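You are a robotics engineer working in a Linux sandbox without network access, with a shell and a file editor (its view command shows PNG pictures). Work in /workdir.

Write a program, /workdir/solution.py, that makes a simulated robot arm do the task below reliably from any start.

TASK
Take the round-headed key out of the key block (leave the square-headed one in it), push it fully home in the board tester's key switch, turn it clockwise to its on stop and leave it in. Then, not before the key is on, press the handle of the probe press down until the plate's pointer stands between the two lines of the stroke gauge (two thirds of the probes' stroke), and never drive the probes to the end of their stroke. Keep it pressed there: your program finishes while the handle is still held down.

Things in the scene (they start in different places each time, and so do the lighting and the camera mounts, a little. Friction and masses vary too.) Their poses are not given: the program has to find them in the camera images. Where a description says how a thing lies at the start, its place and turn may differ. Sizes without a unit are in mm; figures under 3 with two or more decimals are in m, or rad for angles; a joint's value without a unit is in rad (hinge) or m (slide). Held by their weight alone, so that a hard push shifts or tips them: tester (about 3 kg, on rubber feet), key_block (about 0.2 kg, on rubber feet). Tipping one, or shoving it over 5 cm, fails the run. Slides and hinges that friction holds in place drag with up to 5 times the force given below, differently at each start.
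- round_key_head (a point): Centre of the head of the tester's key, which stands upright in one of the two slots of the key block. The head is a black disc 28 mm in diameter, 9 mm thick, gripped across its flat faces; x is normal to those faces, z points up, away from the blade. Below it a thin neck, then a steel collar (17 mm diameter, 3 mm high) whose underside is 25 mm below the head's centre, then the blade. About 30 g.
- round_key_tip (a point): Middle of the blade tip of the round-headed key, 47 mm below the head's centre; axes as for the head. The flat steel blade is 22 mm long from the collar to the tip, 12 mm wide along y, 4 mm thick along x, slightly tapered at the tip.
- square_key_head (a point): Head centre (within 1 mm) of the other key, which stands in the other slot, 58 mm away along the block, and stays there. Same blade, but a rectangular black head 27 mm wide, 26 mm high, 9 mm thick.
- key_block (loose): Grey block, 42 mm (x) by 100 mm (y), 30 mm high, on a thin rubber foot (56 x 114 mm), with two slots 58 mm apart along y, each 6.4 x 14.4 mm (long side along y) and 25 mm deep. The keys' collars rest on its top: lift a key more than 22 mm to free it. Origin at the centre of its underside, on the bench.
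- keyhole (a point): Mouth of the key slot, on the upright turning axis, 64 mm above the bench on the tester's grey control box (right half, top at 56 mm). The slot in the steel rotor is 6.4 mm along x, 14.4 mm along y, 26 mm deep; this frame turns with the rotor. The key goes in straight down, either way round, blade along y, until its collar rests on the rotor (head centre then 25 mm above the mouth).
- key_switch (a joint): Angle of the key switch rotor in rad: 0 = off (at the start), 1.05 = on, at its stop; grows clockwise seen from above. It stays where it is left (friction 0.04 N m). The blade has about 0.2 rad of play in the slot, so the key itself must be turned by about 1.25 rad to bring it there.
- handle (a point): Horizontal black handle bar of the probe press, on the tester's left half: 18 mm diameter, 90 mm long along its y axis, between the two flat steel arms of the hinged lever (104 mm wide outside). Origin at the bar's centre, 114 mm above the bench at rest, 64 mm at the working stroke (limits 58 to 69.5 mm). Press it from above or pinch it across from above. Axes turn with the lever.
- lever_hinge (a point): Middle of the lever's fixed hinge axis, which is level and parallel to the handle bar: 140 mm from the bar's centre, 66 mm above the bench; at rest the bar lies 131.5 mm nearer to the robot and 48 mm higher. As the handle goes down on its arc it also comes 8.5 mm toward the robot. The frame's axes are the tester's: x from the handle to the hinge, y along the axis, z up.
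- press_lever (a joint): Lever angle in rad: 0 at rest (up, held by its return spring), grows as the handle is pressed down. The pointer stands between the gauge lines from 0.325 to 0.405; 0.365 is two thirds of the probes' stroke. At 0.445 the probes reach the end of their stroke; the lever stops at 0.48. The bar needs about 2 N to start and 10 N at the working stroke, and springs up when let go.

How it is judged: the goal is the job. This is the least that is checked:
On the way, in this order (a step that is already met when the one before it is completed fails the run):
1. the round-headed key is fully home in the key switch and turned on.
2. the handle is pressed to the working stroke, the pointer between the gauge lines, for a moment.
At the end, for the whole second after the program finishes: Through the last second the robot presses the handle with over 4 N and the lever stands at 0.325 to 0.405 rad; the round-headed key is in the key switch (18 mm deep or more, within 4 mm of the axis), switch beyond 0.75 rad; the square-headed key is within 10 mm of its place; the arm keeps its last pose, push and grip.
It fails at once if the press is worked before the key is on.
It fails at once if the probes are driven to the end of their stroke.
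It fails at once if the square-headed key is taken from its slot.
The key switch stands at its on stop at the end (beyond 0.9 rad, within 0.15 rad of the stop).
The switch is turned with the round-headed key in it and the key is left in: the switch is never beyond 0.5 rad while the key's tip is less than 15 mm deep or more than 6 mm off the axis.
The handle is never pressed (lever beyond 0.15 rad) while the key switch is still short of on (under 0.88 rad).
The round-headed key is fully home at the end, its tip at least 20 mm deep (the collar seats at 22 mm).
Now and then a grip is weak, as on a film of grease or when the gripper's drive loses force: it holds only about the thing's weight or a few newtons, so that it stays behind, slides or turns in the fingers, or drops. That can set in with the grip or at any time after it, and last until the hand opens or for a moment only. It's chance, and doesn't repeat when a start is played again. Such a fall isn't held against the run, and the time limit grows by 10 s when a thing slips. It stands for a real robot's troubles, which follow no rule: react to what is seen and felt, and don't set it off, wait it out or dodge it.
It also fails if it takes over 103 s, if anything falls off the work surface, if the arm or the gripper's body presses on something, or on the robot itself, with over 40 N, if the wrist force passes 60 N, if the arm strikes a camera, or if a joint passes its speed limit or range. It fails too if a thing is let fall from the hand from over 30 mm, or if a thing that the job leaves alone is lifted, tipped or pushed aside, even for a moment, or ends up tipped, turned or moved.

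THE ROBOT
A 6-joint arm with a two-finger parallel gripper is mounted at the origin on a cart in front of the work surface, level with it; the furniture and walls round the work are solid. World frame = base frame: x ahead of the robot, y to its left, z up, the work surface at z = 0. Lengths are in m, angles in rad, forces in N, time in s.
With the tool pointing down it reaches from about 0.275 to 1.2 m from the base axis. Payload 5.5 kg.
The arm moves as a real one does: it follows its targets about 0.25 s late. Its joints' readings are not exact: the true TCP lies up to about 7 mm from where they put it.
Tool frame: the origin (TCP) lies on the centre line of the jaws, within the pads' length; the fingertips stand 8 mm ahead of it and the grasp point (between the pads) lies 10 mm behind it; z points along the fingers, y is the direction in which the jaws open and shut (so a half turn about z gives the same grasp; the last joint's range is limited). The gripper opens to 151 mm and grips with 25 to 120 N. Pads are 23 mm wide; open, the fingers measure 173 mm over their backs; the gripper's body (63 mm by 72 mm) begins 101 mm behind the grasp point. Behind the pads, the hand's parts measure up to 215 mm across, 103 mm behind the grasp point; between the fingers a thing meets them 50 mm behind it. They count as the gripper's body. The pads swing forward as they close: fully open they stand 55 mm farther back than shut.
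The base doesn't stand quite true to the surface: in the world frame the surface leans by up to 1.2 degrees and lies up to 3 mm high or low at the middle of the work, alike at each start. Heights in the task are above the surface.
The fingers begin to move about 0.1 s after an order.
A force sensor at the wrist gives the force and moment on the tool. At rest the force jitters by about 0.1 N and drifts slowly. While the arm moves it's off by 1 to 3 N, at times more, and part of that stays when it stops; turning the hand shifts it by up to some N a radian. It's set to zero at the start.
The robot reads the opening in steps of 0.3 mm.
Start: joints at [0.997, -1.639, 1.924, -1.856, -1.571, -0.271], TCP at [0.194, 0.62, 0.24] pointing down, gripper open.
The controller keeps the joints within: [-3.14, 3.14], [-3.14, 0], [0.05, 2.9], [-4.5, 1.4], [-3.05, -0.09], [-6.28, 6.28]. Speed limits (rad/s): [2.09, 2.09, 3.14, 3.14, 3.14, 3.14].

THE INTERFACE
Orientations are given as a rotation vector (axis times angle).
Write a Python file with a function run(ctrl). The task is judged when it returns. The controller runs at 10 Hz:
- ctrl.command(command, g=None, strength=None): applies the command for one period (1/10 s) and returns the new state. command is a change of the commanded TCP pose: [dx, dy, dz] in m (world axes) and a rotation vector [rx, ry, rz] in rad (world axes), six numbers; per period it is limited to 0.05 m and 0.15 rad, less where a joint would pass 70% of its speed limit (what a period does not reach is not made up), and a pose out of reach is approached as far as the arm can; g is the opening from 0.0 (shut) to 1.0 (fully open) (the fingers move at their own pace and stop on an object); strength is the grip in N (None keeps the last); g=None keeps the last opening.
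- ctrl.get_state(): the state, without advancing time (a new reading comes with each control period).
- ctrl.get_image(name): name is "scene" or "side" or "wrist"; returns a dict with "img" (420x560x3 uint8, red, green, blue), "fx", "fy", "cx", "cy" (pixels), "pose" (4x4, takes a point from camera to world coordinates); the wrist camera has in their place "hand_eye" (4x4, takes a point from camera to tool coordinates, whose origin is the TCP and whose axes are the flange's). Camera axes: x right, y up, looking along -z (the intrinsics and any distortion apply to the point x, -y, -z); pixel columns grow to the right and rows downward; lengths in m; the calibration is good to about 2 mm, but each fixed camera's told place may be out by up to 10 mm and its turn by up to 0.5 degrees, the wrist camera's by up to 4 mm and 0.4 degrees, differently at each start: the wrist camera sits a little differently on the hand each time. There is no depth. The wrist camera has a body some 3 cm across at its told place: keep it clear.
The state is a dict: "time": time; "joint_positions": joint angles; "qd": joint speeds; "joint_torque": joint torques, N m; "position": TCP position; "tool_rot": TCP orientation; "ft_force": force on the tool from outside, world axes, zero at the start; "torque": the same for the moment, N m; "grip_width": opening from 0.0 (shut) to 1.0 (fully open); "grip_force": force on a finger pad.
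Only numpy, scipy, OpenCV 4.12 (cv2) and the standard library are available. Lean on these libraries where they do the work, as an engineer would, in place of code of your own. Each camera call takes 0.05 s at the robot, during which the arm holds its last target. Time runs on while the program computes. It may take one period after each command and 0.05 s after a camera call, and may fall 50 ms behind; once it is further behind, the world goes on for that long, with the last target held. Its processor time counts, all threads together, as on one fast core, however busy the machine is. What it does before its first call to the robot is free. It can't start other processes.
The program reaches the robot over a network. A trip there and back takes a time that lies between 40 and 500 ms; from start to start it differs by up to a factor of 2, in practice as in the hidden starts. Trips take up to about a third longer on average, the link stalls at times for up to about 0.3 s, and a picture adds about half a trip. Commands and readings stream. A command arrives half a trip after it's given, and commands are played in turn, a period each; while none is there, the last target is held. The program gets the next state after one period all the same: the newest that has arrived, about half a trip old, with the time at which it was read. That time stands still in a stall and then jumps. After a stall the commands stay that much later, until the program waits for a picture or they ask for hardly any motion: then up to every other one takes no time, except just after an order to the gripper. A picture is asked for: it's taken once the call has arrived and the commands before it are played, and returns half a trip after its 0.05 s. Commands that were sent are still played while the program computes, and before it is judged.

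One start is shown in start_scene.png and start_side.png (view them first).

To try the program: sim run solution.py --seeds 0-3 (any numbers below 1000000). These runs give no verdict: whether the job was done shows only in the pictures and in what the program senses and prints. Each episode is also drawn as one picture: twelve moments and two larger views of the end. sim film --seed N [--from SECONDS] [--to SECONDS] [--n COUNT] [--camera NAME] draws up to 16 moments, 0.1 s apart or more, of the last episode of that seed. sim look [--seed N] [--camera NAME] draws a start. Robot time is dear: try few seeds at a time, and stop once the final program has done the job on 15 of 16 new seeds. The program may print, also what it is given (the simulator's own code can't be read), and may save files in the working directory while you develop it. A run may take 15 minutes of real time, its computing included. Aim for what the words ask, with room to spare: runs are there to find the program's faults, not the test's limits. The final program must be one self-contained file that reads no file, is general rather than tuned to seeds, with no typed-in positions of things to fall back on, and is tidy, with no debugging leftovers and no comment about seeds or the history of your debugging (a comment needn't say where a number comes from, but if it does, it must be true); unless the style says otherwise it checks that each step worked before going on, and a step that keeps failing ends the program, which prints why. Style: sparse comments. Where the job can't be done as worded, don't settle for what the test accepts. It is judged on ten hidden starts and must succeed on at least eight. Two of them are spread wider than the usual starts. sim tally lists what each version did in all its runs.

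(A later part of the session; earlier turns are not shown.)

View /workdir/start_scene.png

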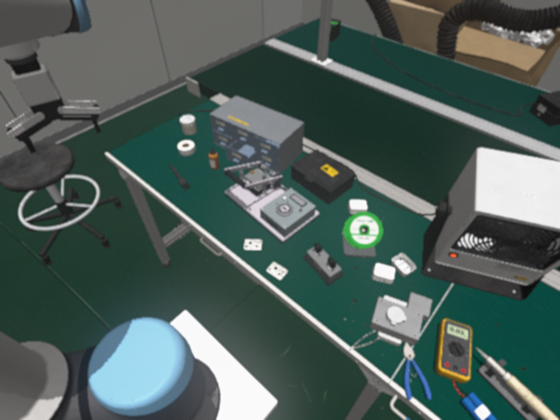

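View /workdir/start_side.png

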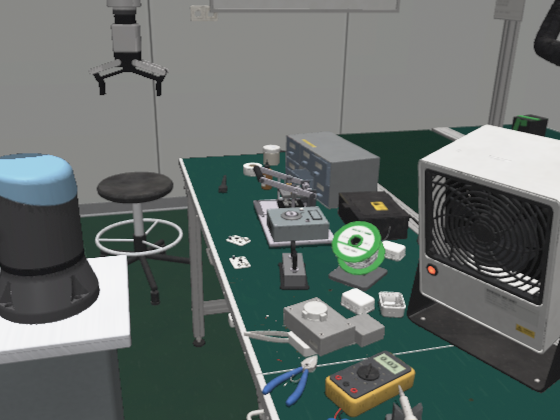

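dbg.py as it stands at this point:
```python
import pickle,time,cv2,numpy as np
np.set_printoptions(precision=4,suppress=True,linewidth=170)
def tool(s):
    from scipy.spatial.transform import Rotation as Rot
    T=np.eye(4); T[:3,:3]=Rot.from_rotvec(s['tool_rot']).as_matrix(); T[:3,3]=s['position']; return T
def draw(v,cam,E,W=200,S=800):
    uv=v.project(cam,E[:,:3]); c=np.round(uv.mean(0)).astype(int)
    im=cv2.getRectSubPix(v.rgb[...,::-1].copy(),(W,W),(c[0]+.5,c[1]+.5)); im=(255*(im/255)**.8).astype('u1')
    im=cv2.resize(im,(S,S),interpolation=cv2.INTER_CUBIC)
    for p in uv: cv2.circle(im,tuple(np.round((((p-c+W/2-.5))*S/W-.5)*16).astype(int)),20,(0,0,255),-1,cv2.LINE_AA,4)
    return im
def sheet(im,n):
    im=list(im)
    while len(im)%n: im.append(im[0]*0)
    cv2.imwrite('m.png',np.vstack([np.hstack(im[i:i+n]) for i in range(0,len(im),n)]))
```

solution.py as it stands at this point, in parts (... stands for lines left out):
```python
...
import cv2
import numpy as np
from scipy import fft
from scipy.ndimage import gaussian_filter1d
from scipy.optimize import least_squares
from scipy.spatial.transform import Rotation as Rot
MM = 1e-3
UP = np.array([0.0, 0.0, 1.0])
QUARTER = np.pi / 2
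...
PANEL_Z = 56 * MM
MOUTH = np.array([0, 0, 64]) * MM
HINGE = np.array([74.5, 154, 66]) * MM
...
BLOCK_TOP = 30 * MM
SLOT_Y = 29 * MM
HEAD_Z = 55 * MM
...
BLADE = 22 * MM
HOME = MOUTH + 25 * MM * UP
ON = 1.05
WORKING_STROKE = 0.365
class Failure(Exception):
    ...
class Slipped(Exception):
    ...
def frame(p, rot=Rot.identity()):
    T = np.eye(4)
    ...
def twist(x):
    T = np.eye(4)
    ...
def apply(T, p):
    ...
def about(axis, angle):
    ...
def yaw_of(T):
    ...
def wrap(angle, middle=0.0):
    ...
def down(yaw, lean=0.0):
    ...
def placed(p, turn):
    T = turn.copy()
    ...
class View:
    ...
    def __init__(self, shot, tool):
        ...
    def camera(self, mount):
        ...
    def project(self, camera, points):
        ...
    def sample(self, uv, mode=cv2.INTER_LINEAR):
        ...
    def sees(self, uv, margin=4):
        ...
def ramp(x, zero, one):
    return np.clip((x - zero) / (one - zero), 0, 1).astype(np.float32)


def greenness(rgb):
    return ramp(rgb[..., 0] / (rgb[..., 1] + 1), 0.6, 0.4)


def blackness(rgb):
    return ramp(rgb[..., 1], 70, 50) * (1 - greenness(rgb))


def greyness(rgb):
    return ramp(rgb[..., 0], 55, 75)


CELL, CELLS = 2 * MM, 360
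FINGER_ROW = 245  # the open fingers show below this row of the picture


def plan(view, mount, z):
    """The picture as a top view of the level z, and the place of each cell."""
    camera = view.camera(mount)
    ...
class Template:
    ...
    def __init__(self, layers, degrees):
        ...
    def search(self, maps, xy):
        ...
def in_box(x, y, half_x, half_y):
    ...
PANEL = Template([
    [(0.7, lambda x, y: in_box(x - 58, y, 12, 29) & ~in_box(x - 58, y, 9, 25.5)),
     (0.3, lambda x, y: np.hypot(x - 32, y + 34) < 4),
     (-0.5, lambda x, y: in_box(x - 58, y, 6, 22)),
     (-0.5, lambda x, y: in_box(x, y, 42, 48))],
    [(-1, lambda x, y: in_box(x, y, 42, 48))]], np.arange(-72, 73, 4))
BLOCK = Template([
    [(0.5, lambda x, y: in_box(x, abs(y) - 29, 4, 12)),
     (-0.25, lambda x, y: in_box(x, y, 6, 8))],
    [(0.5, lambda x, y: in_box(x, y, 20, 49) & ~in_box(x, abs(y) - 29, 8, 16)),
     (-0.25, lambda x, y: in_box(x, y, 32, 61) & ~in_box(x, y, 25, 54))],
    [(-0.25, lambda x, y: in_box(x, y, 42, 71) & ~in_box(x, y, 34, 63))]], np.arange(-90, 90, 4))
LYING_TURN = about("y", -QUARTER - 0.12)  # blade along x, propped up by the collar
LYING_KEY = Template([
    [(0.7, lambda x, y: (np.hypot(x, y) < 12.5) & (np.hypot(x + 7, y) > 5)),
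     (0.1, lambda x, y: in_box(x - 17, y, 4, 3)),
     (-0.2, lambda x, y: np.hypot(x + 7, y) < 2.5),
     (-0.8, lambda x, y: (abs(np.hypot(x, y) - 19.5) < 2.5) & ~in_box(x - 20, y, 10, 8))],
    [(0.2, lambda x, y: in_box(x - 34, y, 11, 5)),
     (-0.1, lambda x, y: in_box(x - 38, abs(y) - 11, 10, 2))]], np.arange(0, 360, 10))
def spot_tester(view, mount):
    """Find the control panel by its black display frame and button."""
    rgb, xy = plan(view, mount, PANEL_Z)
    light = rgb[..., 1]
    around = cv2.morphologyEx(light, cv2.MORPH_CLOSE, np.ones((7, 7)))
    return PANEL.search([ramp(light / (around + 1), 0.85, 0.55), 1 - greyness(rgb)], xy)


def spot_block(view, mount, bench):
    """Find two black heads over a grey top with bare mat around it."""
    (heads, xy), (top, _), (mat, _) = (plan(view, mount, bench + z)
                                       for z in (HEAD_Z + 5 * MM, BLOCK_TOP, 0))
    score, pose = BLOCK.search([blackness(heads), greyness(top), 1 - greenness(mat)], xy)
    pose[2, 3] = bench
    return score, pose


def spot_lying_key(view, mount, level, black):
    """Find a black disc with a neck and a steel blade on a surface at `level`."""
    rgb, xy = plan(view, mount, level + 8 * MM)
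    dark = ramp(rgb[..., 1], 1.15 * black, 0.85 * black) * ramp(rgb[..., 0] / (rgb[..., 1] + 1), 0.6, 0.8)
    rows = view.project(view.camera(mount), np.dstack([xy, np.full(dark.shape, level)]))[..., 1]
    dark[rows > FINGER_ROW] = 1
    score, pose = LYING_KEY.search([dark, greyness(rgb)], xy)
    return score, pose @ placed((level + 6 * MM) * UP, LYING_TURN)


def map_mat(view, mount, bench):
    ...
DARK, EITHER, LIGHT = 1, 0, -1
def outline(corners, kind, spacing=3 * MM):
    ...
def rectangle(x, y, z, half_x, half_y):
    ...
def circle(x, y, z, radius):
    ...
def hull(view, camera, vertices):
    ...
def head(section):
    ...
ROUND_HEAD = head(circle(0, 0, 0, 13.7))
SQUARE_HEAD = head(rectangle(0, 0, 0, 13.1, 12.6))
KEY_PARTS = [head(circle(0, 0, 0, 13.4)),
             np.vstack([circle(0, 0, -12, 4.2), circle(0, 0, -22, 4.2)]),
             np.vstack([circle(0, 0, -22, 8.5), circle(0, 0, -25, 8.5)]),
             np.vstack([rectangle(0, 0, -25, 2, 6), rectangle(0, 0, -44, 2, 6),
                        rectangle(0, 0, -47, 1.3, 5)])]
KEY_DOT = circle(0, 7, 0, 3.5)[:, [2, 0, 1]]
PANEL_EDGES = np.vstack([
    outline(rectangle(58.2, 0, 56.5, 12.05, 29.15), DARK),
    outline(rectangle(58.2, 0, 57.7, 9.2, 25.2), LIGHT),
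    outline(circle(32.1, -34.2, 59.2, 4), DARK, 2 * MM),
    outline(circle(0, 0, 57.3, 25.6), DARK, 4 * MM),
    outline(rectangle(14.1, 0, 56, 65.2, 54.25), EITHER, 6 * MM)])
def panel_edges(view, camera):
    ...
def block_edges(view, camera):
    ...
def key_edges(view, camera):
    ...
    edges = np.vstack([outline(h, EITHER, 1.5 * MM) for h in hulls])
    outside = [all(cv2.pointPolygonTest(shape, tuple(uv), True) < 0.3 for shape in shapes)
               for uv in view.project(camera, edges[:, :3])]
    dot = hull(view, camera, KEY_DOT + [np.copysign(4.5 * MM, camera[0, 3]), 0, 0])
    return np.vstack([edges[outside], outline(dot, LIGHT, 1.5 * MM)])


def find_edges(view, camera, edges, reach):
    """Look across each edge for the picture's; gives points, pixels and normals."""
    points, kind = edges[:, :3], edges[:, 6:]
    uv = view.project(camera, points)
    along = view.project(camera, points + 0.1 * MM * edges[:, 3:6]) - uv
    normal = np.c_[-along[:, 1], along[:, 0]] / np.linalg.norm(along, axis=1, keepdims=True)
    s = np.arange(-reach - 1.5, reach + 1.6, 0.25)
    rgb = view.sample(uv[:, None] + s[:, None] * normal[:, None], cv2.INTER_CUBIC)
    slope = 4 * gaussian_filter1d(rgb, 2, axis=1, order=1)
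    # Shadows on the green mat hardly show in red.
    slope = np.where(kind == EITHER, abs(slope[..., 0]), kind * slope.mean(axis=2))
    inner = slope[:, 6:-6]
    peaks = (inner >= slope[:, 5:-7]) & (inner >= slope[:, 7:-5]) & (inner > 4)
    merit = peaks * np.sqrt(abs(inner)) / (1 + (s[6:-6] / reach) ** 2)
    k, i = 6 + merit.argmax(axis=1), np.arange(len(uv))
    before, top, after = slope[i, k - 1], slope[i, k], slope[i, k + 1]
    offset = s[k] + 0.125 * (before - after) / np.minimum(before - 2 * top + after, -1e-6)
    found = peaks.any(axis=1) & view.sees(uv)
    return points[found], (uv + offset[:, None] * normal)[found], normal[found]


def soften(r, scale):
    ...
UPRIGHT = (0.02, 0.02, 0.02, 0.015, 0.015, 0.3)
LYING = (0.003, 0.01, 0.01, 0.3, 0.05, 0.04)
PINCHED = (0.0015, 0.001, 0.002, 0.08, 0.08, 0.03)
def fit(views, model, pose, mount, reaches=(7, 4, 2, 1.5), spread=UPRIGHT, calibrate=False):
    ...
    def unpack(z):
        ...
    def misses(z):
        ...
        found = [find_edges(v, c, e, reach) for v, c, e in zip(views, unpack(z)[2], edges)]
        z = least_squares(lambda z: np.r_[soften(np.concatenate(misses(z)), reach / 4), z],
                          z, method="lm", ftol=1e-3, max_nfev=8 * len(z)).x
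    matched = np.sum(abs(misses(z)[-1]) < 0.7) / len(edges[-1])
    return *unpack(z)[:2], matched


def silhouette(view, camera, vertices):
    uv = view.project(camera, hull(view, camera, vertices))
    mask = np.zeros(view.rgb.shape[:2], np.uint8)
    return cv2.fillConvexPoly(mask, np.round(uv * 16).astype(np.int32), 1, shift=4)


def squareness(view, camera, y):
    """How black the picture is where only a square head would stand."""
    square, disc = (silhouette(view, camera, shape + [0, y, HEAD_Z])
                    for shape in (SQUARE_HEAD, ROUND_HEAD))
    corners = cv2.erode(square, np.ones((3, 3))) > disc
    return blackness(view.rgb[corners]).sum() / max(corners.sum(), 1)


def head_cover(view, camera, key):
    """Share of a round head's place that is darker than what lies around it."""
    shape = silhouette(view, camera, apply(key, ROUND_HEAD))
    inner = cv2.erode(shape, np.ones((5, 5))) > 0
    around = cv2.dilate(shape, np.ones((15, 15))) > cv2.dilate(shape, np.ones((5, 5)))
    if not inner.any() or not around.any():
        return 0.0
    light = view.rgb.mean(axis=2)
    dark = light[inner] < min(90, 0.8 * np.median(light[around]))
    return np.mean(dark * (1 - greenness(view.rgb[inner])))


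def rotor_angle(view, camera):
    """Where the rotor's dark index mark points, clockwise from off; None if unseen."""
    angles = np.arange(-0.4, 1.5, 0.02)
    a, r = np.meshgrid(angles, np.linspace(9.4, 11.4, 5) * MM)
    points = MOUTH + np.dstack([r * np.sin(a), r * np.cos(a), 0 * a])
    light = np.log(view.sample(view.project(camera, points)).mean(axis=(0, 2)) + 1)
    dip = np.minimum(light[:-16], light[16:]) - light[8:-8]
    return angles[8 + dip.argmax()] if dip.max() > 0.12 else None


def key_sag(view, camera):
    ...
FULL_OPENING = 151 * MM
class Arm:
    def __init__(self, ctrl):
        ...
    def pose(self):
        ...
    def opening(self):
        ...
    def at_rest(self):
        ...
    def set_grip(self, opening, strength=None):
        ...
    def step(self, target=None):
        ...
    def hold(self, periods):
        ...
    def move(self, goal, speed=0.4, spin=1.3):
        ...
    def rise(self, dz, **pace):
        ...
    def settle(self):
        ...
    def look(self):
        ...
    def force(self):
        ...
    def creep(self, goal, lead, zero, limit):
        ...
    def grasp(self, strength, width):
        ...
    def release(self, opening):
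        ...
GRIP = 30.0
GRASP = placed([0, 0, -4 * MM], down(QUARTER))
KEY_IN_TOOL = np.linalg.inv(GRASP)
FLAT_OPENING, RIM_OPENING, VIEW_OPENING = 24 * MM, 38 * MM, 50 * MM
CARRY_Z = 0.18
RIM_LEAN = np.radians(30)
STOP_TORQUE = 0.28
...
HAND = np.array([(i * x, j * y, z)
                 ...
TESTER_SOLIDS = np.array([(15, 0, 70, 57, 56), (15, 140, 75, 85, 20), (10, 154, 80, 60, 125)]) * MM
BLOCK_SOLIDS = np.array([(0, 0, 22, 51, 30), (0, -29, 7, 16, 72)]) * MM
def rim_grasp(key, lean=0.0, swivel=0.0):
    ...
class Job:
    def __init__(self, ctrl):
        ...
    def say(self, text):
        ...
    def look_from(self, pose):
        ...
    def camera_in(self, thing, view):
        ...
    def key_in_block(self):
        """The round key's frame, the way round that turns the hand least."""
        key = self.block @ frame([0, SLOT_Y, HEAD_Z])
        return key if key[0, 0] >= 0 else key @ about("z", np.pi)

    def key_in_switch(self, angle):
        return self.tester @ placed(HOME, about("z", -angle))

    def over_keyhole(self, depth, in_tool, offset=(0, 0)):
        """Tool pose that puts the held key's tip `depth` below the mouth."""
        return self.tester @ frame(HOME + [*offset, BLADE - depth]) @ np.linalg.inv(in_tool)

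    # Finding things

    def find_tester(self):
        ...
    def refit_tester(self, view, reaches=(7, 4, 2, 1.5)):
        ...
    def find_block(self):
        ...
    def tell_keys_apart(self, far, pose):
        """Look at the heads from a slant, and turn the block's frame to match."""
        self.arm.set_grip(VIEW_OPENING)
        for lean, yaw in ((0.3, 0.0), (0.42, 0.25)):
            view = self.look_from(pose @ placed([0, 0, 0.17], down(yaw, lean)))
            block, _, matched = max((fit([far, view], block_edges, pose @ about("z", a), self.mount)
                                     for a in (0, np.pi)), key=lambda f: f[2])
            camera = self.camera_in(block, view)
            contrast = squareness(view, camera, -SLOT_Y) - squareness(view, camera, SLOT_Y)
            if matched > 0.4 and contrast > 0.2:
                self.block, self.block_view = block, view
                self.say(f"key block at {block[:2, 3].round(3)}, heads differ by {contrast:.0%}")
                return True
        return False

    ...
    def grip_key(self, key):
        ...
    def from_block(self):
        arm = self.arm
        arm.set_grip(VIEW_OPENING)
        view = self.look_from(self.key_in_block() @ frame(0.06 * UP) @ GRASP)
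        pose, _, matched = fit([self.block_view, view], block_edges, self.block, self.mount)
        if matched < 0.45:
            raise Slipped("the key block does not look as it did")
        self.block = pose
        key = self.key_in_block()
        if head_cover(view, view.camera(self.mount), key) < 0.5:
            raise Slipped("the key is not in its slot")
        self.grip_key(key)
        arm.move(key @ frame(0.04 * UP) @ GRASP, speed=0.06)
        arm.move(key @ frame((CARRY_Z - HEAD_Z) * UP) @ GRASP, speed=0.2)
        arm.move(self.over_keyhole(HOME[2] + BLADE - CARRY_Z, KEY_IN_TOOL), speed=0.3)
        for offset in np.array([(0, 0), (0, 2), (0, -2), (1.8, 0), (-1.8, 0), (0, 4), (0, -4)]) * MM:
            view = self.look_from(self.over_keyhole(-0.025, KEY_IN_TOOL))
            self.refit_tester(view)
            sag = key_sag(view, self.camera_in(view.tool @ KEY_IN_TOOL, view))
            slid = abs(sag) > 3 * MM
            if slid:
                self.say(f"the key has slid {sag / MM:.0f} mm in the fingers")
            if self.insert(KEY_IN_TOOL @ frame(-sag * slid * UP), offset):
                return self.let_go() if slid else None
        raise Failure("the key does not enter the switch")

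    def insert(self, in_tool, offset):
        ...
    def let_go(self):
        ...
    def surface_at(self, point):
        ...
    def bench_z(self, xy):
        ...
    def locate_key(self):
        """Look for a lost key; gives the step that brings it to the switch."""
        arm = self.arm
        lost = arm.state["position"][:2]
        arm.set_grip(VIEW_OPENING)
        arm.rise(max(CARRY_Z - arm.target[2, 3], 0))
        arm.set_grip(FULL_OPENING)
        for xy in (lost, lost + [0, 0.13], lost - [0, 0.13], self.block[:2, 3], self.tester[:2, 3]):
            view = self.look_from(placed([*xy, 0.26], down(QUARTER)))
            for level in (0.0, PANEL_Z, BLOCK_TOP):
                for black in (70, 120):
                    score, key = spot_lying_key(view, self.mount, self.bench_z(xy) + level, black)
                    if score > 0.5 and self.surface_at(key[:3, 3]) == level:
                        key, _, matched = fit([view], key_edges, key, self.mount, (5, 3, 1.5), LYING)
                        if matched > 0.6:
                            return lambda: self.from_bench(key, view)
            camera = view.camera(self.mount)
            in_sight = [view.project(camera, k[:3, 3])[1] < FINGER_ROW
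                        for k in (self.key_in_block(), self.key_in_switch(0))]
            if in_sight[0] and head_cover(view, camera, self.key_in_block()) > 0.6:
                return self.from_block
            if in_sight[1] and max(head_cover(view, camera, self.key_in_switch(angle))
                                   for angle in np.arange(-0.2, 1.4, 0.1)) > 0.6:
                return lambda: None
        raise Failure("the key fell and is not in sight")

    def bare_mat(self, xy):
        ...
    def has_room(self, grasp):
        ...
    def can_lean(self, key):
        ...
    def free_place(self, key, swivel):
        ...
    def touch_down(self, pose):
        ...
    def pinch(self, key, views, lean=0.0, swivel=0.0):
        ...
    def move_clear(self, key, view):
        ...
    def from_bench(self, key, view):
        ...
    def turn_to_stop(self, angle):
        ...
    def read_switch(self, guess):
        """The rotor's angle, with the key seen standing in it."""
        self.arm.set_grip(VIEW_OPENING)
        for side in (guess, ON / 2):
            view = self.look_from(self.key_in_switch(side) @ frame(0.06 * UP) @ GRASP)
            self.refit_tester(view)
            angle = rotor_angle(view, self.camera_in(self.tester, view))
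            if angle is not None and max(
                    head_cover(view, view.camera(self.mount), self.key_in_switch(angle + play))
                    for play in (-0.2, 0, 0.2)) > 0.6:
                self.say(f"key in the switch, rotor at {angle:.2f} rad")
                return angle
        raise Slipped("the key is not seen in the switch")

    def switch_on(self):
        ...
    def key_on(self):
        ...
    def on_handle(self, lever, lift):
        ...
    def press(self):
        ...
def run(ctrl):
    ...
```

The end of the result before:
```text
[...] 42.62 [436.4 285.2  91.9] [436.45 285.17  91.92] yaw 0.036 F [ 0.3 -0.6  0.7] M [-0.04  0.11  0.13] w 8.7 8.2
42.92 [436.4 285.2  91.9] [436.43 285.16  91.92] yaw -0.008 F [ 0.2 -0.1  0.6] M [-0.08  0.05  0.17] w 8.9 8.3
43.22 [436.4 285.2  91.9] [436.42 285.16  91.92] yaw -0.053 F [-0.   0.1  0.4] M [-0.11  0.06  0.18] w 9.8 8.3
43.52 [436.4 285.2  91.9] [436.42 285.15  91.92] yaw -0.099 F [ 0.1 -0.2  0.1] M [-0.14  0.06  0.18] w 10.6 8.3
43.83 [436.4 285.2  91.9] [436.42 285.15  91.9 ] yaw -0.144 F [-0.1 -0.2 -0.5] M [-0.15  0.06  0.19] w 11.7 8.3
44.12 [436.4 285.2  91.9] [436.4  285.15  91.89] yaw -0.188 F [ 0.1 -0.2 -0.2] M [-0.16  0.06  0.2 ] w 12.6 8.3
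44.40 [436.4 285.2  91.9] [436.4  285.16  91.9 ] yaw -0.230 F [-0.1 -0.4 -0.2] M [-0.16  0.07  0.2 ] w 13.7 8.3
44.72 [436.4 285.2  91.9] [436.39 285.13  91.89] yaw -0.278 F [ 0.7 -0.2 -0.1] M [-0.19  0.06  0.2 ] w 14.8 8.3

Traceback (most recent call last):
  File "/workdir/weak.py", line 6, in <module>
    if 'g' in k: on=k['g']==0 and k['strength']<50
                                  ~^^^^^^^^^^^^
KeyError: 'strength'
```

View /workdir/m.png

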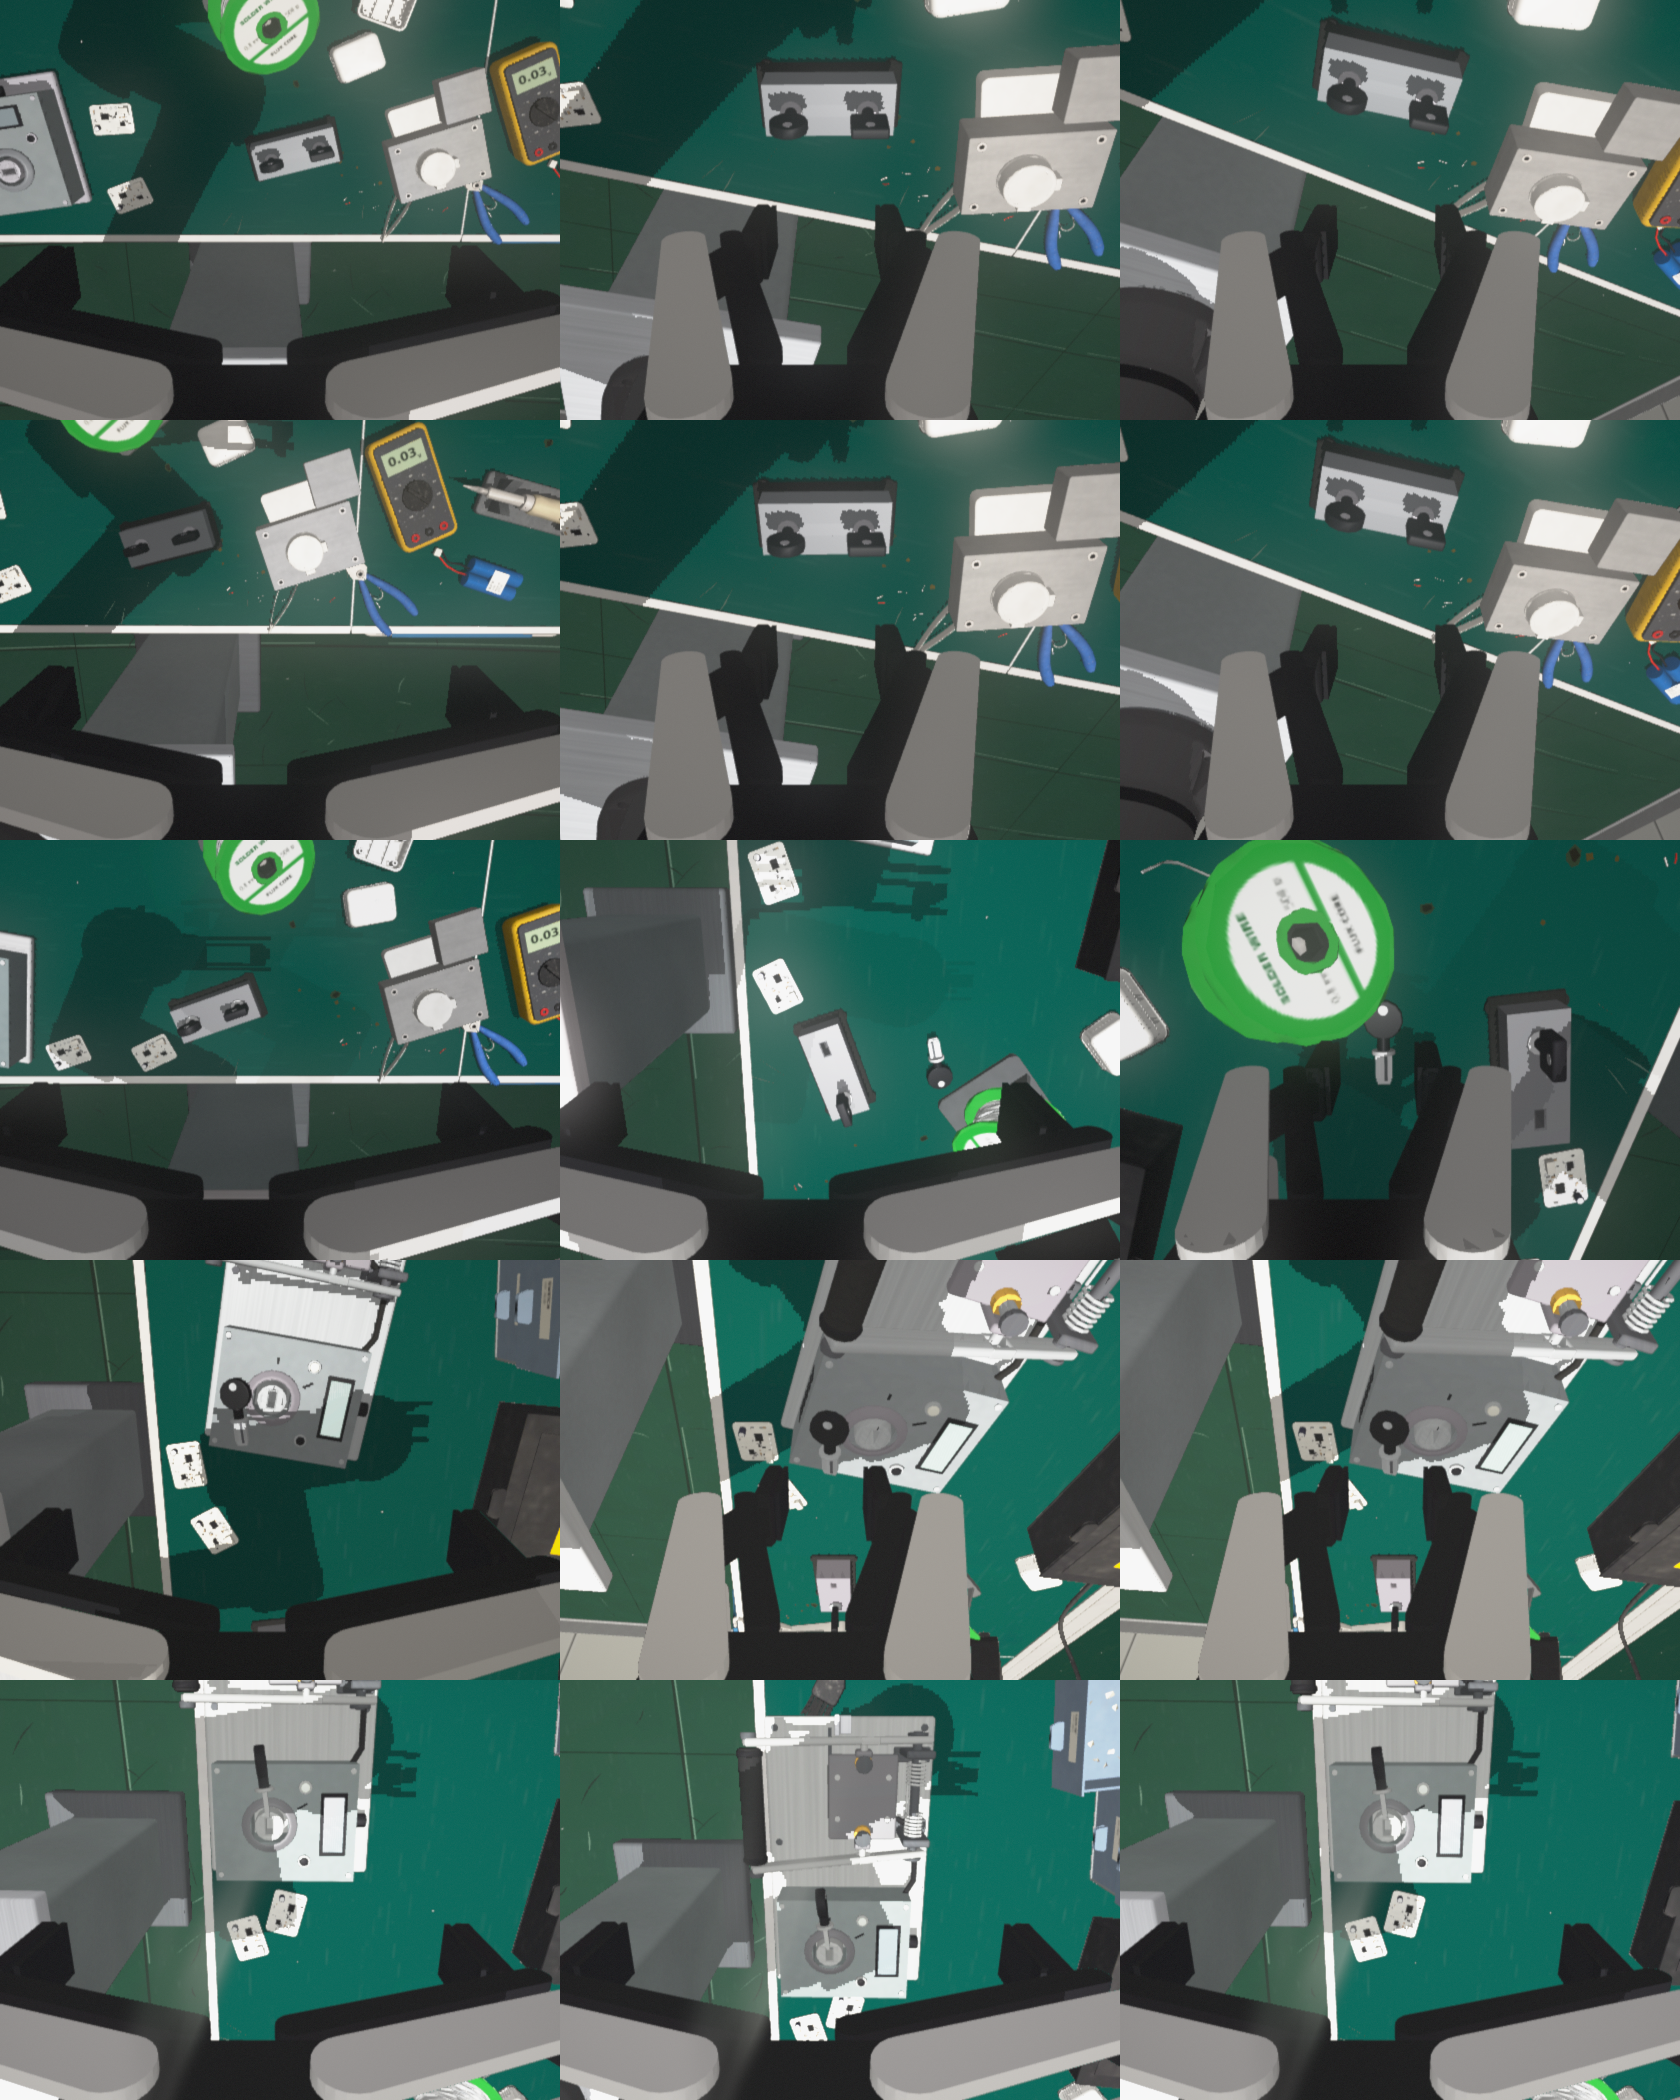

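```bash
cd /workdir; python3 - <<'E'
s=open('vis.py').read()
a=s.index('def squareness'); b=s.index('def head_cover')
s=s[:a]+'''def squareness(view, camera, y):
    """How much better a square outline fits the head at `y` than a round one, where they differ."""
    light = cv2.GaussianBlur(np.log(view.rgb[..., :2] + 15), None, 0.6)
    hulls = [hull(view, camera, shape + [0, y, HEAD_Z]) for shape in (SQUARE_HEAD, ROUND_HEAD)]
    scores = []
    for own, other in (hulls, hulls[::-1]):
        uv, normal = across(view, camera, outline(own, EITHER, 0.7 * MM))
        rival = view.project(camera, other).astype(np.float32)
        apart = [abs(cv2.pointPolygonTest(rival, tuple(p), True)) > 2 for p in uv]
        profile = uv[apart, None] + np.arange(-2, 2.1, 0.5)[:, None] * normal[apart, None]
        values = cv2.remap(light, profile.astype(np.float32), None, cv2.INTER_LINEAR)
        step = abs(values[:, 4:] - values[:, :-4]).max(axis=(1, 2))
        scores.append(np.mean(ramp(step, 0.08, 0.25)))
    return scores[0] - scores[1]


'''+s[b:]
s=s.replace('''def find_edges''','''def across(view, camera, edges):
    """Pixels of edge samples, and their outward normals in the picture."""
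    uv = view.project(camera, edges[:, :3])
    along = view.project(camera, edges[:, :3] + 0.1 * MM * edges[:, 3:6]) - uv
    return uv, np.c_[-along[:, 1], along[:, 0]] / np.linalg.norm(along, axis=1, keepdims=True)


def find_edges''',1)
s=s.replace('''    uv = view.project(camera, points)
    along = view.project(camera, points + 0.1 * MM * edges[:, 3:6]) - uv
    normal = np.c_[-along[:, 1], along[:, 0]] / np.linalg.norm(along, axis=1, keepdims=True)
''','''    uv, normal = across(view, camera, edges)
''')
open('vis.py','w').write(s)
E
cat vis.py arm.py job.py > solution.py
cat > t5.py <<'E'
exec(open('solution.py').read()); from dbg import *
import glob,sys
class C:
    def get_state(s): return dict(position=np.zeros(3),tool_rot=np.array([3.14,0,0]),time=0)
out={}
for f in sorted(glob.glob('d/r_*.pkl')):
    sh=pickle.load(open(f,'rb'))[0]; V=[View(c,tool(c['s'])) for c in sh if 'hand_eye' in c]; j=Job(C()); j.say=lambda t:None
    V=[v for v,w in zip(V,V[1:]+[None]) if w is None or abs(v.tool-w.tool).max()>.004]
    it=iter(V); j.look_from=lambda p:next(it); j.find_tester(); out[f]=(j.tester,j.mount)
    far,view=V[3:5]
    s,pose=spot_block(far,j.mount,j.tester[2,3]); pose,_,q=fit([far],block_edges,pose,j.mount,(5,3,2,1.5))
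    r=[]
    for a in (0,np.pi):
        b,_,qq=fit([far,view],block_edges,pose@about('z',a),j.mount); c=j.camera_in(b,view)
        r.append((qq,squareness(view,c,-SLOT_Y),squareness(view,c,SLOT_Y),b))
    r.sort(key=lambda x:-x[0]); b=r[0][3]; c=j.camera_in(b,view)
    P=lambda v,c,p:v.sample(v.project(c,np.array([[p]]))).ravel().astype(int)
    g=np.mgrid[-18:18:3,-8:8:3,30:31].reshape(3,-1).T*MM; top=far.sample(far.project(j.camera_in(pose,far),g[None]))[0,:,0]
    print(f[4:8],'%.2f %.2f top %d'%(s,q,np.percentile(top,10)),' | '.join('%.2f %5.2f %5.2f'%x[:3] for x in r))
pickle.dump(out,open('d/testers.pkl','wb'))
E
python3 t5.py
```

```text
0faf 0.83 0.79 top 89 0.72  0.34 -0.62 | 0.58 -0.66  0.29
296c 0.68 0.94 top 181 0.67  0.25 -0.69 | 0.55 -0.71  0.27
3566 0.93 0.91 top 86 0.61  0.42 -0.41 | 0.45 -0.42  0.37
3a7b 0.95 0.95 top 94 0.65  0.41 -0.59 | 0.52 -0.61  0.42
4b36 0.83 0.79 top 89 0.75  0.37 -0.59 | 0.55 -0.64  0.30
59a9 0.85 0.90 top 77 0.67  0.46 -0.65 | 0.45 -0.79  0.46
6026 0.92 0.75 top 105 0.72  0.41 -0.75 | 0.56 -0.73  0.38
62ed 0.86 0.92 top 96 0.60  0.20 -0.70 | 0.41 -0.71  0.22
70cc 0.89 0.92 top 88 0.65  0.43 -0.57 | 0.54 -0.57  0.41
768f 0.90 0.77 top 122 0.74  0.43 -0.62 | 0.52 -0.65  0.33
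78ea 0.77 0.77 top 180 0.67  0.51 -0.72 | 0.50 -0.71  0.35
7eaf 0.89 0.86 top 156 0.72  0.52 -0.60 | 0.53 -0.62  0.49
8530 0.80 0.69 top 82 0.60  0.25 -0.58 | 0.38 -0.58  0.12
9c47 0.78 0.77 top 180 0.63  0.47 -0.73 | 0.50 -0.71  0.31
9de6 0.87 0.90 top 88 0.57  0.36 -0.58 | 0.45 -0.58  0.43
aa02 0.93 0.85 top 70 0.69  0.46 -0.75 | 0.50 -0.77  0.47
ab38 0.92 0.75 top 105 0.72  0.43 -0.74 | 0.53 -0.75  0.39
c71b 0.87 0.75 top 155 0.67  0.38 -0.60 | 0.53 -0.59  0.38
d1c5 0.66 0.81 top 183 0.72  0.27 -0.56 | 0.54 -0.56  0.27
da39 0.85 0.80 top 82 0.66  0.49 -0.75 | 0.45 -0.75  0.46
da5a 0.76 0.90 top 155 0.73  0.25 -0.58 | 0.56 -0.60  0.28
db79 0.74 0.78 top 179 0.50  0.31 -0.53 | 0.33 -0.56  0.19
e03d 0.87 0.83 top 129 0.53  0.45 -0.58 | 0.41 -0.59  0.41
e801 0.84 0.92 top 95 0.72  0.41 -0.75 | 0.56 -0.77  0.41
fe94 0.90 0.92 top 89 0.67  0.43 -0.67 | 0.53 -0.65  0.39
```

```bash
cd /workdir; python3 - <<'E'
s=open('vis.py').read()
a=s.index('def blackness'); b=s.index('CELL, CELLS')
s=s[:a]+'''def blackness(rgb, limit):
    """Colourless, and darker than `limit`."""
    return ramp(rgb[..., 1], 1.15 * limit, 0.85 * limit) * ramp(rgb[..., 0] / (rgb[..., 1] + 1), 0.6, 0.8)


def greyness(rgb, limit):
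    return ramp(rgb[..., 0], 0.9 * limit, 1.2 * limit)


'''+s[b:]
s=s.replace("1 - greyness(rgb)], xy)","1 - greyness(rgb, 38)], xy)")
s=s.replace('''    score, pose = BLOCK.search([blackness(heads), greyness(top), 1 - greenness(mat)], xy)
''','''    score, pose = max((BLOCK.search([blackness(heads, limit), greyness(top, limit), 1 - greenness(mat)], xy)
                       for limit in (35, 55, 80)), key=lambda found: found[0])
''')
s=s.replace('''    dark = ramp(rgb[..., 1], 1.15 * black, 0.85 * black) * ramp(rgb[..., 0] / (rgb[..., 1] + 1), 0.6, 0.8)
''','''    dark = blackness(rgb, black)
''').replace("[dark, greyness(rgb)]","[dark, greyness(rgb, 0.85 * black)]")
a=s.index('def silhouette'); b=s.index('def rotor_angle')
s=s[:a]+'''def steps_at(view, uv, normal):
    """How clear a step in brightness or colour the picture has at each edge sample, 0 to 1."""
    profile = uv[:, None] + np.arange(-2, 2.1, 0.5)[:, None] * normal[:, None]
    light = gaussian_filter1d(np.log(view.sample(profile)[..., :2] + 15), 1, axis=1)
    return ramp(abs(light[:, 4:] - light[:, :-4]).max(axis=(1, 2)), 0.09, 0.26)


def squareness(view, camera, y):
    """How much better a square outline fits the head at `y` than a round one, where they differ."""
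    hulls = [hull(view, camera, shape + [0, y, HEAD_Z]) for shape in (SQUARE_HEAD, ROUND_HEAD)]
    scores = []
    for own, other in (hulls, hulls[::-1]):
        uv, normal = across(view, camera, outline(own, EITHER, 0.7 * MM))
        rival = view.project(camera, other).astype(np.float32)
        apart = np.array([abs(cv2.pointPolygonTest(rival, tuple(p), True)) > 2 for p in uv])
        scores.append(steps_at(view, uv, normal)[apart].sum() / max(apart.sum(), 1))
    return scores[0] - scores[1]


def head_seen(view, camera):
    """Evidence, 0 to 1, for a round head at or near the origin of the camera's frame."""
    uv, normal = across(view, camera, outline(hull(view, camera, ROUND_HEAD), EITHER, 1.5 * MM))
    if not view.sees(uv).all():
        return 0.0
    best = 0.0
    for shift in np.mgrid[-3:4:1.5, -3:4:1.5].reshape(2, -1).T:
        inside, outside = (view.sample((uv + shift + side * normal)[None])[0] for side in (-2.5, 2.5))
        darker = blackness(inside, 100) * (inside[:, 0] < 0.85 * outside[:, 0])
        best = max(best, np.mean(np.maximum(darker, blackness(inside, 100) * greenness(outside))))
    return best


'''+s[b:]
s=s.replace('''        darker = blackness(inside, 100) * (inside[:, 0] < 0.85 * outside[:, 0])
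        best = max(best, np.mean(np.maximum(darker, blackness(inside, 100) * greenness(outside))))
''','''        stands_out = np.maximum(inside[:, 0] < 0.8 * outside[:, 0], greenness(outside))
        best = max(best, np.mean(blackness(inside, 100) * stands_out))
''')
open('vis.py','w').write(s)
s=open('job.py').read()
s=s.replace("contrast > 0.2","contrast > 0.4").replace("heads differ by {contrast:.0%}","heads' shapes differ by {contrast:.2f}")
s=s.replace("head_cover(view, view.camera(self.mount), key) < 0.5","not self.sees_key(view, key)")
s=s.replace('''            camera = view.camera(self.mount)
            in_sight = [view.project(camera, k[:3, 3])[1] < FINGER_ROW
                        for k in (self.key_in_block(), self.key_in_switch(0))]
            if in_sight[0] and head_cover(view, camera, self.key_in_block()) > 0.6:
                return self.from_block
            if in_sight[1] and max(head_cover(view, camera, self.key_in_switch(angle))
                                   for angle in np.arange(-0.2, 1.4, 0.1)) > 0.6:
                return lambda: None
''','''            if self.sees_key(view, self.key_in_block()):
                return self.from_block
            if any(self.sees_key(view, self.key_in_switch(angle)) for angle in (0, 0.5, 1)):
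                return lambda: None
''')
s=s.replace('''            if angle is not None and max(
                    head_cover(view, view.camera(self.mount), self.key_in_switch(angle + play))
                    for play in (-0.2, 0, 0.2)) > 0.6:
''','''            if angle is not None and self.sees_key(view, self.key_in_switch(angle)):
''')
s=s.replace('''    def over_keyhole(''','''    def sees_key(self, view, key):
        """Whether the key stands there, within its play in a slot."""
        return max(head_seen(view, self.camera_in(key @ about("z", play), view))
                   for play in np.linspace(-0.3, 0.3, 7)) > 0.62

    def over_keyhole(''')
open('job.py','w').write(s)
E
cat vis.py arm.py job.py > solution.py
cat > t6.py <<'E'
exec(open('solution.py').read()); from dbg import *
import glob,sys
class C:
    def get_state(s): return dict(position=np.zeros(3),tool_rot=np.array([3.14,0,0]),time=0)
gain=float(sys.argv[1])
for f in sorted(glob.glob('d/r_*.pkl')):
    sh=pickle.load(open(f,'rb'))[0]; V=[View(c,tool(c['s'])) for c in sh if 'hand_eye' in c]; j=Job(C()); j.say=lambda t:None
    W={id(v):c['s']['grip_width']*151 for v,c in zip(V,[c for c in sh if 'hand_eye' in c])}
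    for v in V: v.rgb=np.clip(v.rgb*gain,0,255)
    V=[v for v,w in zip(V,V[1:]+[None]) if w is None or abs(v.tool-w.tool).max()>.004]
    it=iter(V); j.look_from=lambda p:next(it); st=spot_tester(V[0],j.mount)[0]; j.find_tester()
    far,view=V[3:5]; t0=time.process_time()
    s,pose=spot_block(far,j.mount,j.tester[2,3]); t0=time.process_time()-t0; pose,_,q=fit([far],block_edges,pose,j.mount,(5,3,2,1.5))
    b,_,qq=max((fit([far,view],block_edges,pose@about('z',a),j.mount) for a in (0,np.pi)),key=lambda x:x[2]); c=j.camera_in(b,view); j.block=b
    o=f[4:8]+' T %.2f B %.2f %.2f %.2f sq %.2f'%(st,s,q,qq,squareness(view,c,-SLOT_Y)-squareness(view,c,SLOT_Y))
    hs=lambda v,k:max(head_seen(v,j.camera_in(k@about('z',p),v)) for p in np.linspace(-.3,.3,7))
    o+=' emptysw %.2f'%max(hs(v,j.key_in_switch(a)) for v in V[:3] for a in (0,.5,1))
    if f[4:8]!='296c':
        j.block,_,q=fit([view,V[5]],block_edges,b,j.mount); o+=' | pre %.2f seen %.2f'%(q,hs(V[5],j.key_in_block()))
        for v in V[6:]:
            p=(np.linalg.inv(j.tester)@v.tool)[:3,3]; w=W[id(v)]
            if w>140: o+=' | loc blk %.2f sw %.2f'%(hs(v,j.key_in_block()),max(hs(v,j.key_in_switch(a)) for a in (0,.5,1)))
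            elif np.hypot(*p[:2])<.01 and v.tool[2,2]<-.99 and .12<p[2]<.147:
                T,_,q=fit([j.tester_view,v],panel_edges,j.tester,j.mount); j.tester=T
                if w<12: o+=' | hover %.2f sag %.1f'%(q,key_sag(v,j.camera_in(v.tool@KEY_IN_TOOL,v))/MM)
                else: an=rotor_angle(v,j.camera_in(T,v)); o+=' | rot %.2f seen %.2f'%(-9 if an is None else an,hs(v,j.key_in_switch(an or 0)))
    print(o[:200])
print(t0)
E
for g in 1 0.7 1.3; do OMP_NUM_THREADS=1 python3 t6.py $g > o$g.txt 2>&1 & done; wait; cat o1.txt o0.7.txt o1.3.txt
```

```text
0faf T 0.80 B 0.91 0.79 0.72 sq 1.22 emptysw 0.51 | pre 0.85 seen 0.94
296c T 0.58 B 0.82 0.94 0.67 sq 1.10 emptysw 0.18
3566 T 0.68 B 0.93 0.91 0.61 sq 0.97 emptysw 0.44 | pre 0.90 seen 1.00 | loc blk 0.00 sw 0.22
3a7b T 0.67 B 0.94 0.95 0.65 sq 1.07 emptysw 0.10 | pre 0.90 seen 0.99 | hover 0.77 sag 1.0
4b36 T 0.80 B 0.91 0.80 0.75 sq 1.22 emptysw 0.50 | pre 0.85 seen 0.95 | loc blk 0.28 sw 0.18
59a9 T 0.74 B 0.82 0.90 0.67 sq 1.19 emptysw 0.41 | pre 0.92 seen 1.00 | loc blk 1.00 sw 0.00 | hover 0.81 sag -1.0 | rot 1.04 seen 1.00
6026 T 0.76 B 0.94 0.75 0.72 sq 1.23 emptysw 0.45 | pre 0.90 seen 0.97 | loc blk 0.23 sw 0.26 | rot -0.02 seen 0.99 | rot 1.06 seen 0.97
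62ed T 0.74 B 0.88 0.92 0.60 sq 1.06 emptysw 0.28 | pre 0.88 seen 0.99 | hover 0.79 sag 0.5 | rot 1.06 seen 1.00
70cc T 0.77 B 0.89 0.92 0.65 sq 1.08 emptysw 0.42 | pre 0.93 seen 1.00 | hover 0.72 sag 1.0 | rot 1.06 seen 1.00
768f T 0.76 B 0.91 0.77 0.74 sq 1.23 emptysw 0.58 | pre 0.88 seen 1.00 | hover 0.79 sag 1.5
78ea T 0.82 B 0.89 0.77 0.67 sq 1.29 emptysw 0.57 | pre 0.87 seen 0.99 | hover 0.75 sag 1.5 | rot 1.06 seen 0.99
7eaf T 0.71 B 0.96 0.86 0.72 sq 1.17 emptysw 0.41 | pre 0.92 seen 1.00 | hover 0.79 sag 1.5
8530 T 0.81 B 0.83 0.40 0.59 sq 1.04 emptysw 0.19 | pre 0.86 seen 0.99 | hover 0.72 sag 2.0 | rot 1.06 seen 1.00
9c47 T 0.82 B 0.89 0.77 0.63 sq 1.33 emptysw 0.59 | pre 0.89 seen 0.99 | loc blk 0.41 sw 0.00 | rot -0.02 seen 0.93 | rot 1.08 seen 0.97
9de6 T 0.74 B 0.86 0.90 0.57 sq 1.06 emptysw 0.30 | pre 0.92 seen 1.00 | loc blk 1.00 sw 0.00 | hover 0.79 sag -1.5 | rot 1.02 seen 1.00
aa02 T 0.68 B 0.90 0.85 0.69 sq 1.22 emptysw 0.13 | pre 0.91 seen 0.96 | hover 0.77 sag 1.0
ab38 T 0.76 B 0.94 0.75 0.72 sq 1.27 emptysw 0.46 | pre 0.93 seen 0.97 | hover 0.79 sag 1.5
c71b T 0.75 B 0.93 0.75 0.67 sq 1.05 emptysw 0.64 | pre 0.88 seen 0.99 | hover 0.80 sag 14.0 | rot 0.00 seen 0.98 | rot 1.04 seen 1.00
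d1c5 T 0.72 B 0.91 0.81 0.72 sq 0.83 emptysw 0.27 | pre 0.89 seen 0.91 | hover 0.79 sag 2.5
da39 T 0.68 B 0.86 0.80 0.66 sq 1.34 emptysw 0.26 | pre 0.85 seen 0.99 | hover 0.78 sag 1.5 | loc blk 0.00 sw 0.97 | rot 0.00 seen 0.99 | rot 1.04 seen 0.99
da5a T 0.58 B 0.90 0.90 0.73 sq 1.02 emptysw 0.54 | pre 0.92 seen 0.97 | loc blk 0.19 sw 0.00
db79 T 0.68 B 0.84 0.78 0.50 sq 0.95 emptysw 0.30 | pre 0.85 seen 1.00 | loc blk 0.00 sw 0.03 | loc blk 0.00 sw 0.00 | loc blk 0.00 sw 0.00 | loc blk 0.29 sw 0.00 | loc blk 0.00 sw 0.03
e03d T 0.75 B 0.90 0.83 0.53 sq 1.14 emptysw 0.32 | pre 0.91 seen 1.00 | hover 0.79 sag 0.5 | rot 1.06 seen 1.00
e801 T 0.81 B 0.86 0.92 0.72 sq 1.30 emptysw 0.36 | pre 0.93 seen 1.00 | hover 0.72 sag 1.0 | rot 1.06 seen 0.98
fe94 T 0.77 B 0.89 0.92 0.67 sq 1.17 emptysw 0.44 | pre 0.94 seen 1.00 | loc blk 0.37 sw 0.00 | loc blk 0.24 sw 0.17 | loc blk 0.29 sw 0.42 | loc blk 0.09 sw 0.32 | loc blk 0.29 sw 0.38 | loc blk 0.06
0.41439238899999964
0faf T 0.80 B 0.91 0.79 0.68 sq 1.27 emptysw 0.66 | pre 0.84 seen 0.96
296c T 0.59 B 0.82 0.93 0.64 sq 1.09 emptysw 0.35
3566 T 0.68 B 0.92 0.83 0.58 sq 1.02 emptysw 0.66 | pre 0.81 seen 1.00 | loc blk 0.00 sw 0.46
3a7b T 0.67 B 0.91 0.95 0.65 sq 1.01 emptysw 0.36 | pre 0.86 seen 1.00 | hover 0.77 sag 1.0
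4b36 T 0.80 B 0.91 0.80 0.69 sq 1.28 emptysw 0.64 | pre 0.84 seen 0.98 | loc blk 0.28 sw 0.37
59a9 T 0.74 B 0.77 0.88 0.65 sq 1.16 emptysw 0.61 | pre 0.92 seen 1.00 | loc blk 1.00 sw 0.00 | hover 0.81 sag -1.0 | rot 1.04 seen 1.00
6026 T 0.76 B 0.94 0.76 0.71 sq 1.27 emptysw 0.69 | pre 0.88 seen 0.99 | loc blk 0.36 sw 0.35 | rot -0.02 seen 1.00 | rot 1.06 seen 0.98
62ed T 0.74 B 0.88 0.91 0.58 sq 1.10 emptysw 0.42 | pre 0.87 seen 1.00 | hover 0.79 sag 0.5 | rot 1.06 seen 1.00
70cc T 0.77 B 0.87 0.92 0.62 sq 1.04 emptysw 0.53 | pre 0.93 seen 1.00 | hover 0.71 sag 1.0 | rot 1.06 seen 1.00
768f T 0.76 B 0.91 0.77 0.66 sq 1.27 emptysw 0.75 | pre 0.86 seen 1.00 | hover 0.79 sag 1.5
78ea T 0.82 B 0.90 0.77 0.65 sq 1.29 emptysw 0.64 | pre 0.87 seen 1.00 | hover 0.74 sag 1.5 | rot 1.06 seen 0.99
7eaf T 0.71 B 0.96 0.85 0.66 sq 1.20 emptysw 0.42 | pre 0.90 seen 1.00 | hover 0.78 sag 1.5
8530 T 0.81 B 0.83 0.41 0.59 sq 1.08 emptysw 0.43 | pre 0.86 seen 0.99 | hover 0.60 sag 2.0 | rot 1.06 seen 1.00
9c47 T 0.82 B 0.89 0.77 0.62 sq 1.33 emptysw 0.67 | pre 0.90 seen 1.00 | loc blk 0.45 sw 0.00 | rot -0.02 seen 0.97 | rot 1.08 seen 0.99
9de6 T 0.74 B 0.88 0.90 0.55 sq 1.09 emptysw 0.66 | pre 0.91 seen 1.00 | loc blk 1.00 sw 0.00 | hover 0.76 sag -1.5 | rot 1.02 seen 1.00
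aa02 T 0.68 B 0.90 0.82 0.62 sq 1.21 emptysw 0.50 | pre 0.92 seen 1.00 | hover 0.74 sag 1.5
ab38 T 0.76 B 0.94 0.75 0.72 sq 1.30 emptysw 0.67 | pre 0.91 seen 0.98 | hover 0.79 sag 1.5
c71b T 0.75 B 0.93 0.75 0.66 sq 1.08 emptysw 0.72 | pre 0.88 seen 0.98 | hover 0.80 sag 14.0 | rot 0.00 seen 0.99 | rot 1.04 seen 1.00
d1c5 T 0.72 B 0.92 0.81 0.70 sq 0.80 emptysw 0.69 | pre 0.89 seen 0.91 | hover 0.79 sag 2.5
da39 T 0.69 B 0.87 0.78 0.60 sq 1.36 emptysw 0.62 | pre 0.82 seen 0.99 | hover 0.76 sag 2.0 | loc blk 0.00 sw 0.99 | rot 0.00 seen 1.00 | rot 1.04 seen 1.00
da5a T 0.58 B 0.90 0.90 0.67 sq 1.04 emptysw 0.61 | pre 0.90 seen 1.00 | loc blk 0.32 sw 0.00
db79 T 0.69 B 0.84 0.77 0.46 sq 0.97 emptysw 0.45 | pre 0.84 seen 1.00 | loc blk 0.00 sw 0.24 | loc blk 0.00 sw 0.18 | loc blk 0.00 sw 0.00 | loc blk 0.38 sw 0.00 | loc blk 0.00 sw 0.22
e03d T 0.75 B 0.90 0.83 0.52 sq 1.15 emptysw 0.49 | pre 0.91 seen 1.00 | hover 0.78 sag 0.5 | rot 1.06 seen 1.00
e801 T 0.81 B 0.86 0.92 0.68 sq 1.32 emptysw 0.57 | pre 0.92 seen 1.00 | hover 0.71 sag 1.0 | rot 1.06 seen 1.00
fe94 T 0.77 B 0.88 0.92 0.64 sq 1.11 emptysw 0.55 | pre 0.94 seen 1.00 | loc blk 0.41 sw 0.00 | loc blk 0.25 sw 0.28 | loc blk 0.32 sw 0.52 | loc blk 0.09 sw 0.51 | loc blk 0.30 sw 0.50 | loc blk 0.04
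0.3041325350000008
0faf T 0.80 B 0.84 0.79 0.75 sq 1.18 emptysw 0.15 | pre 0.87 seen 0.92
296c T 0.58 B 0.70 0.94 0.70 sq 1.10 emptysw 0.00
3566 T 0.68 B 0.93 0.96 0.63 sq 0.94 emptysw 0.08 | pre 0.92 seen 1.00 | loc blk 0.00 sw 0.04
Traceback (most recent call last):
  File "/workdir/t6.py", line 11, in <module>
    it=iter(V); j.look_from=lambda p:next(it); st=spot_tester(V[0],j.mount)[0]; j.find_tester()
                                                                                ~~~~~~~~~~~~~^^
  File "<string>", line 611, in find_tester
Failure: the close views of the tester do not agree
```

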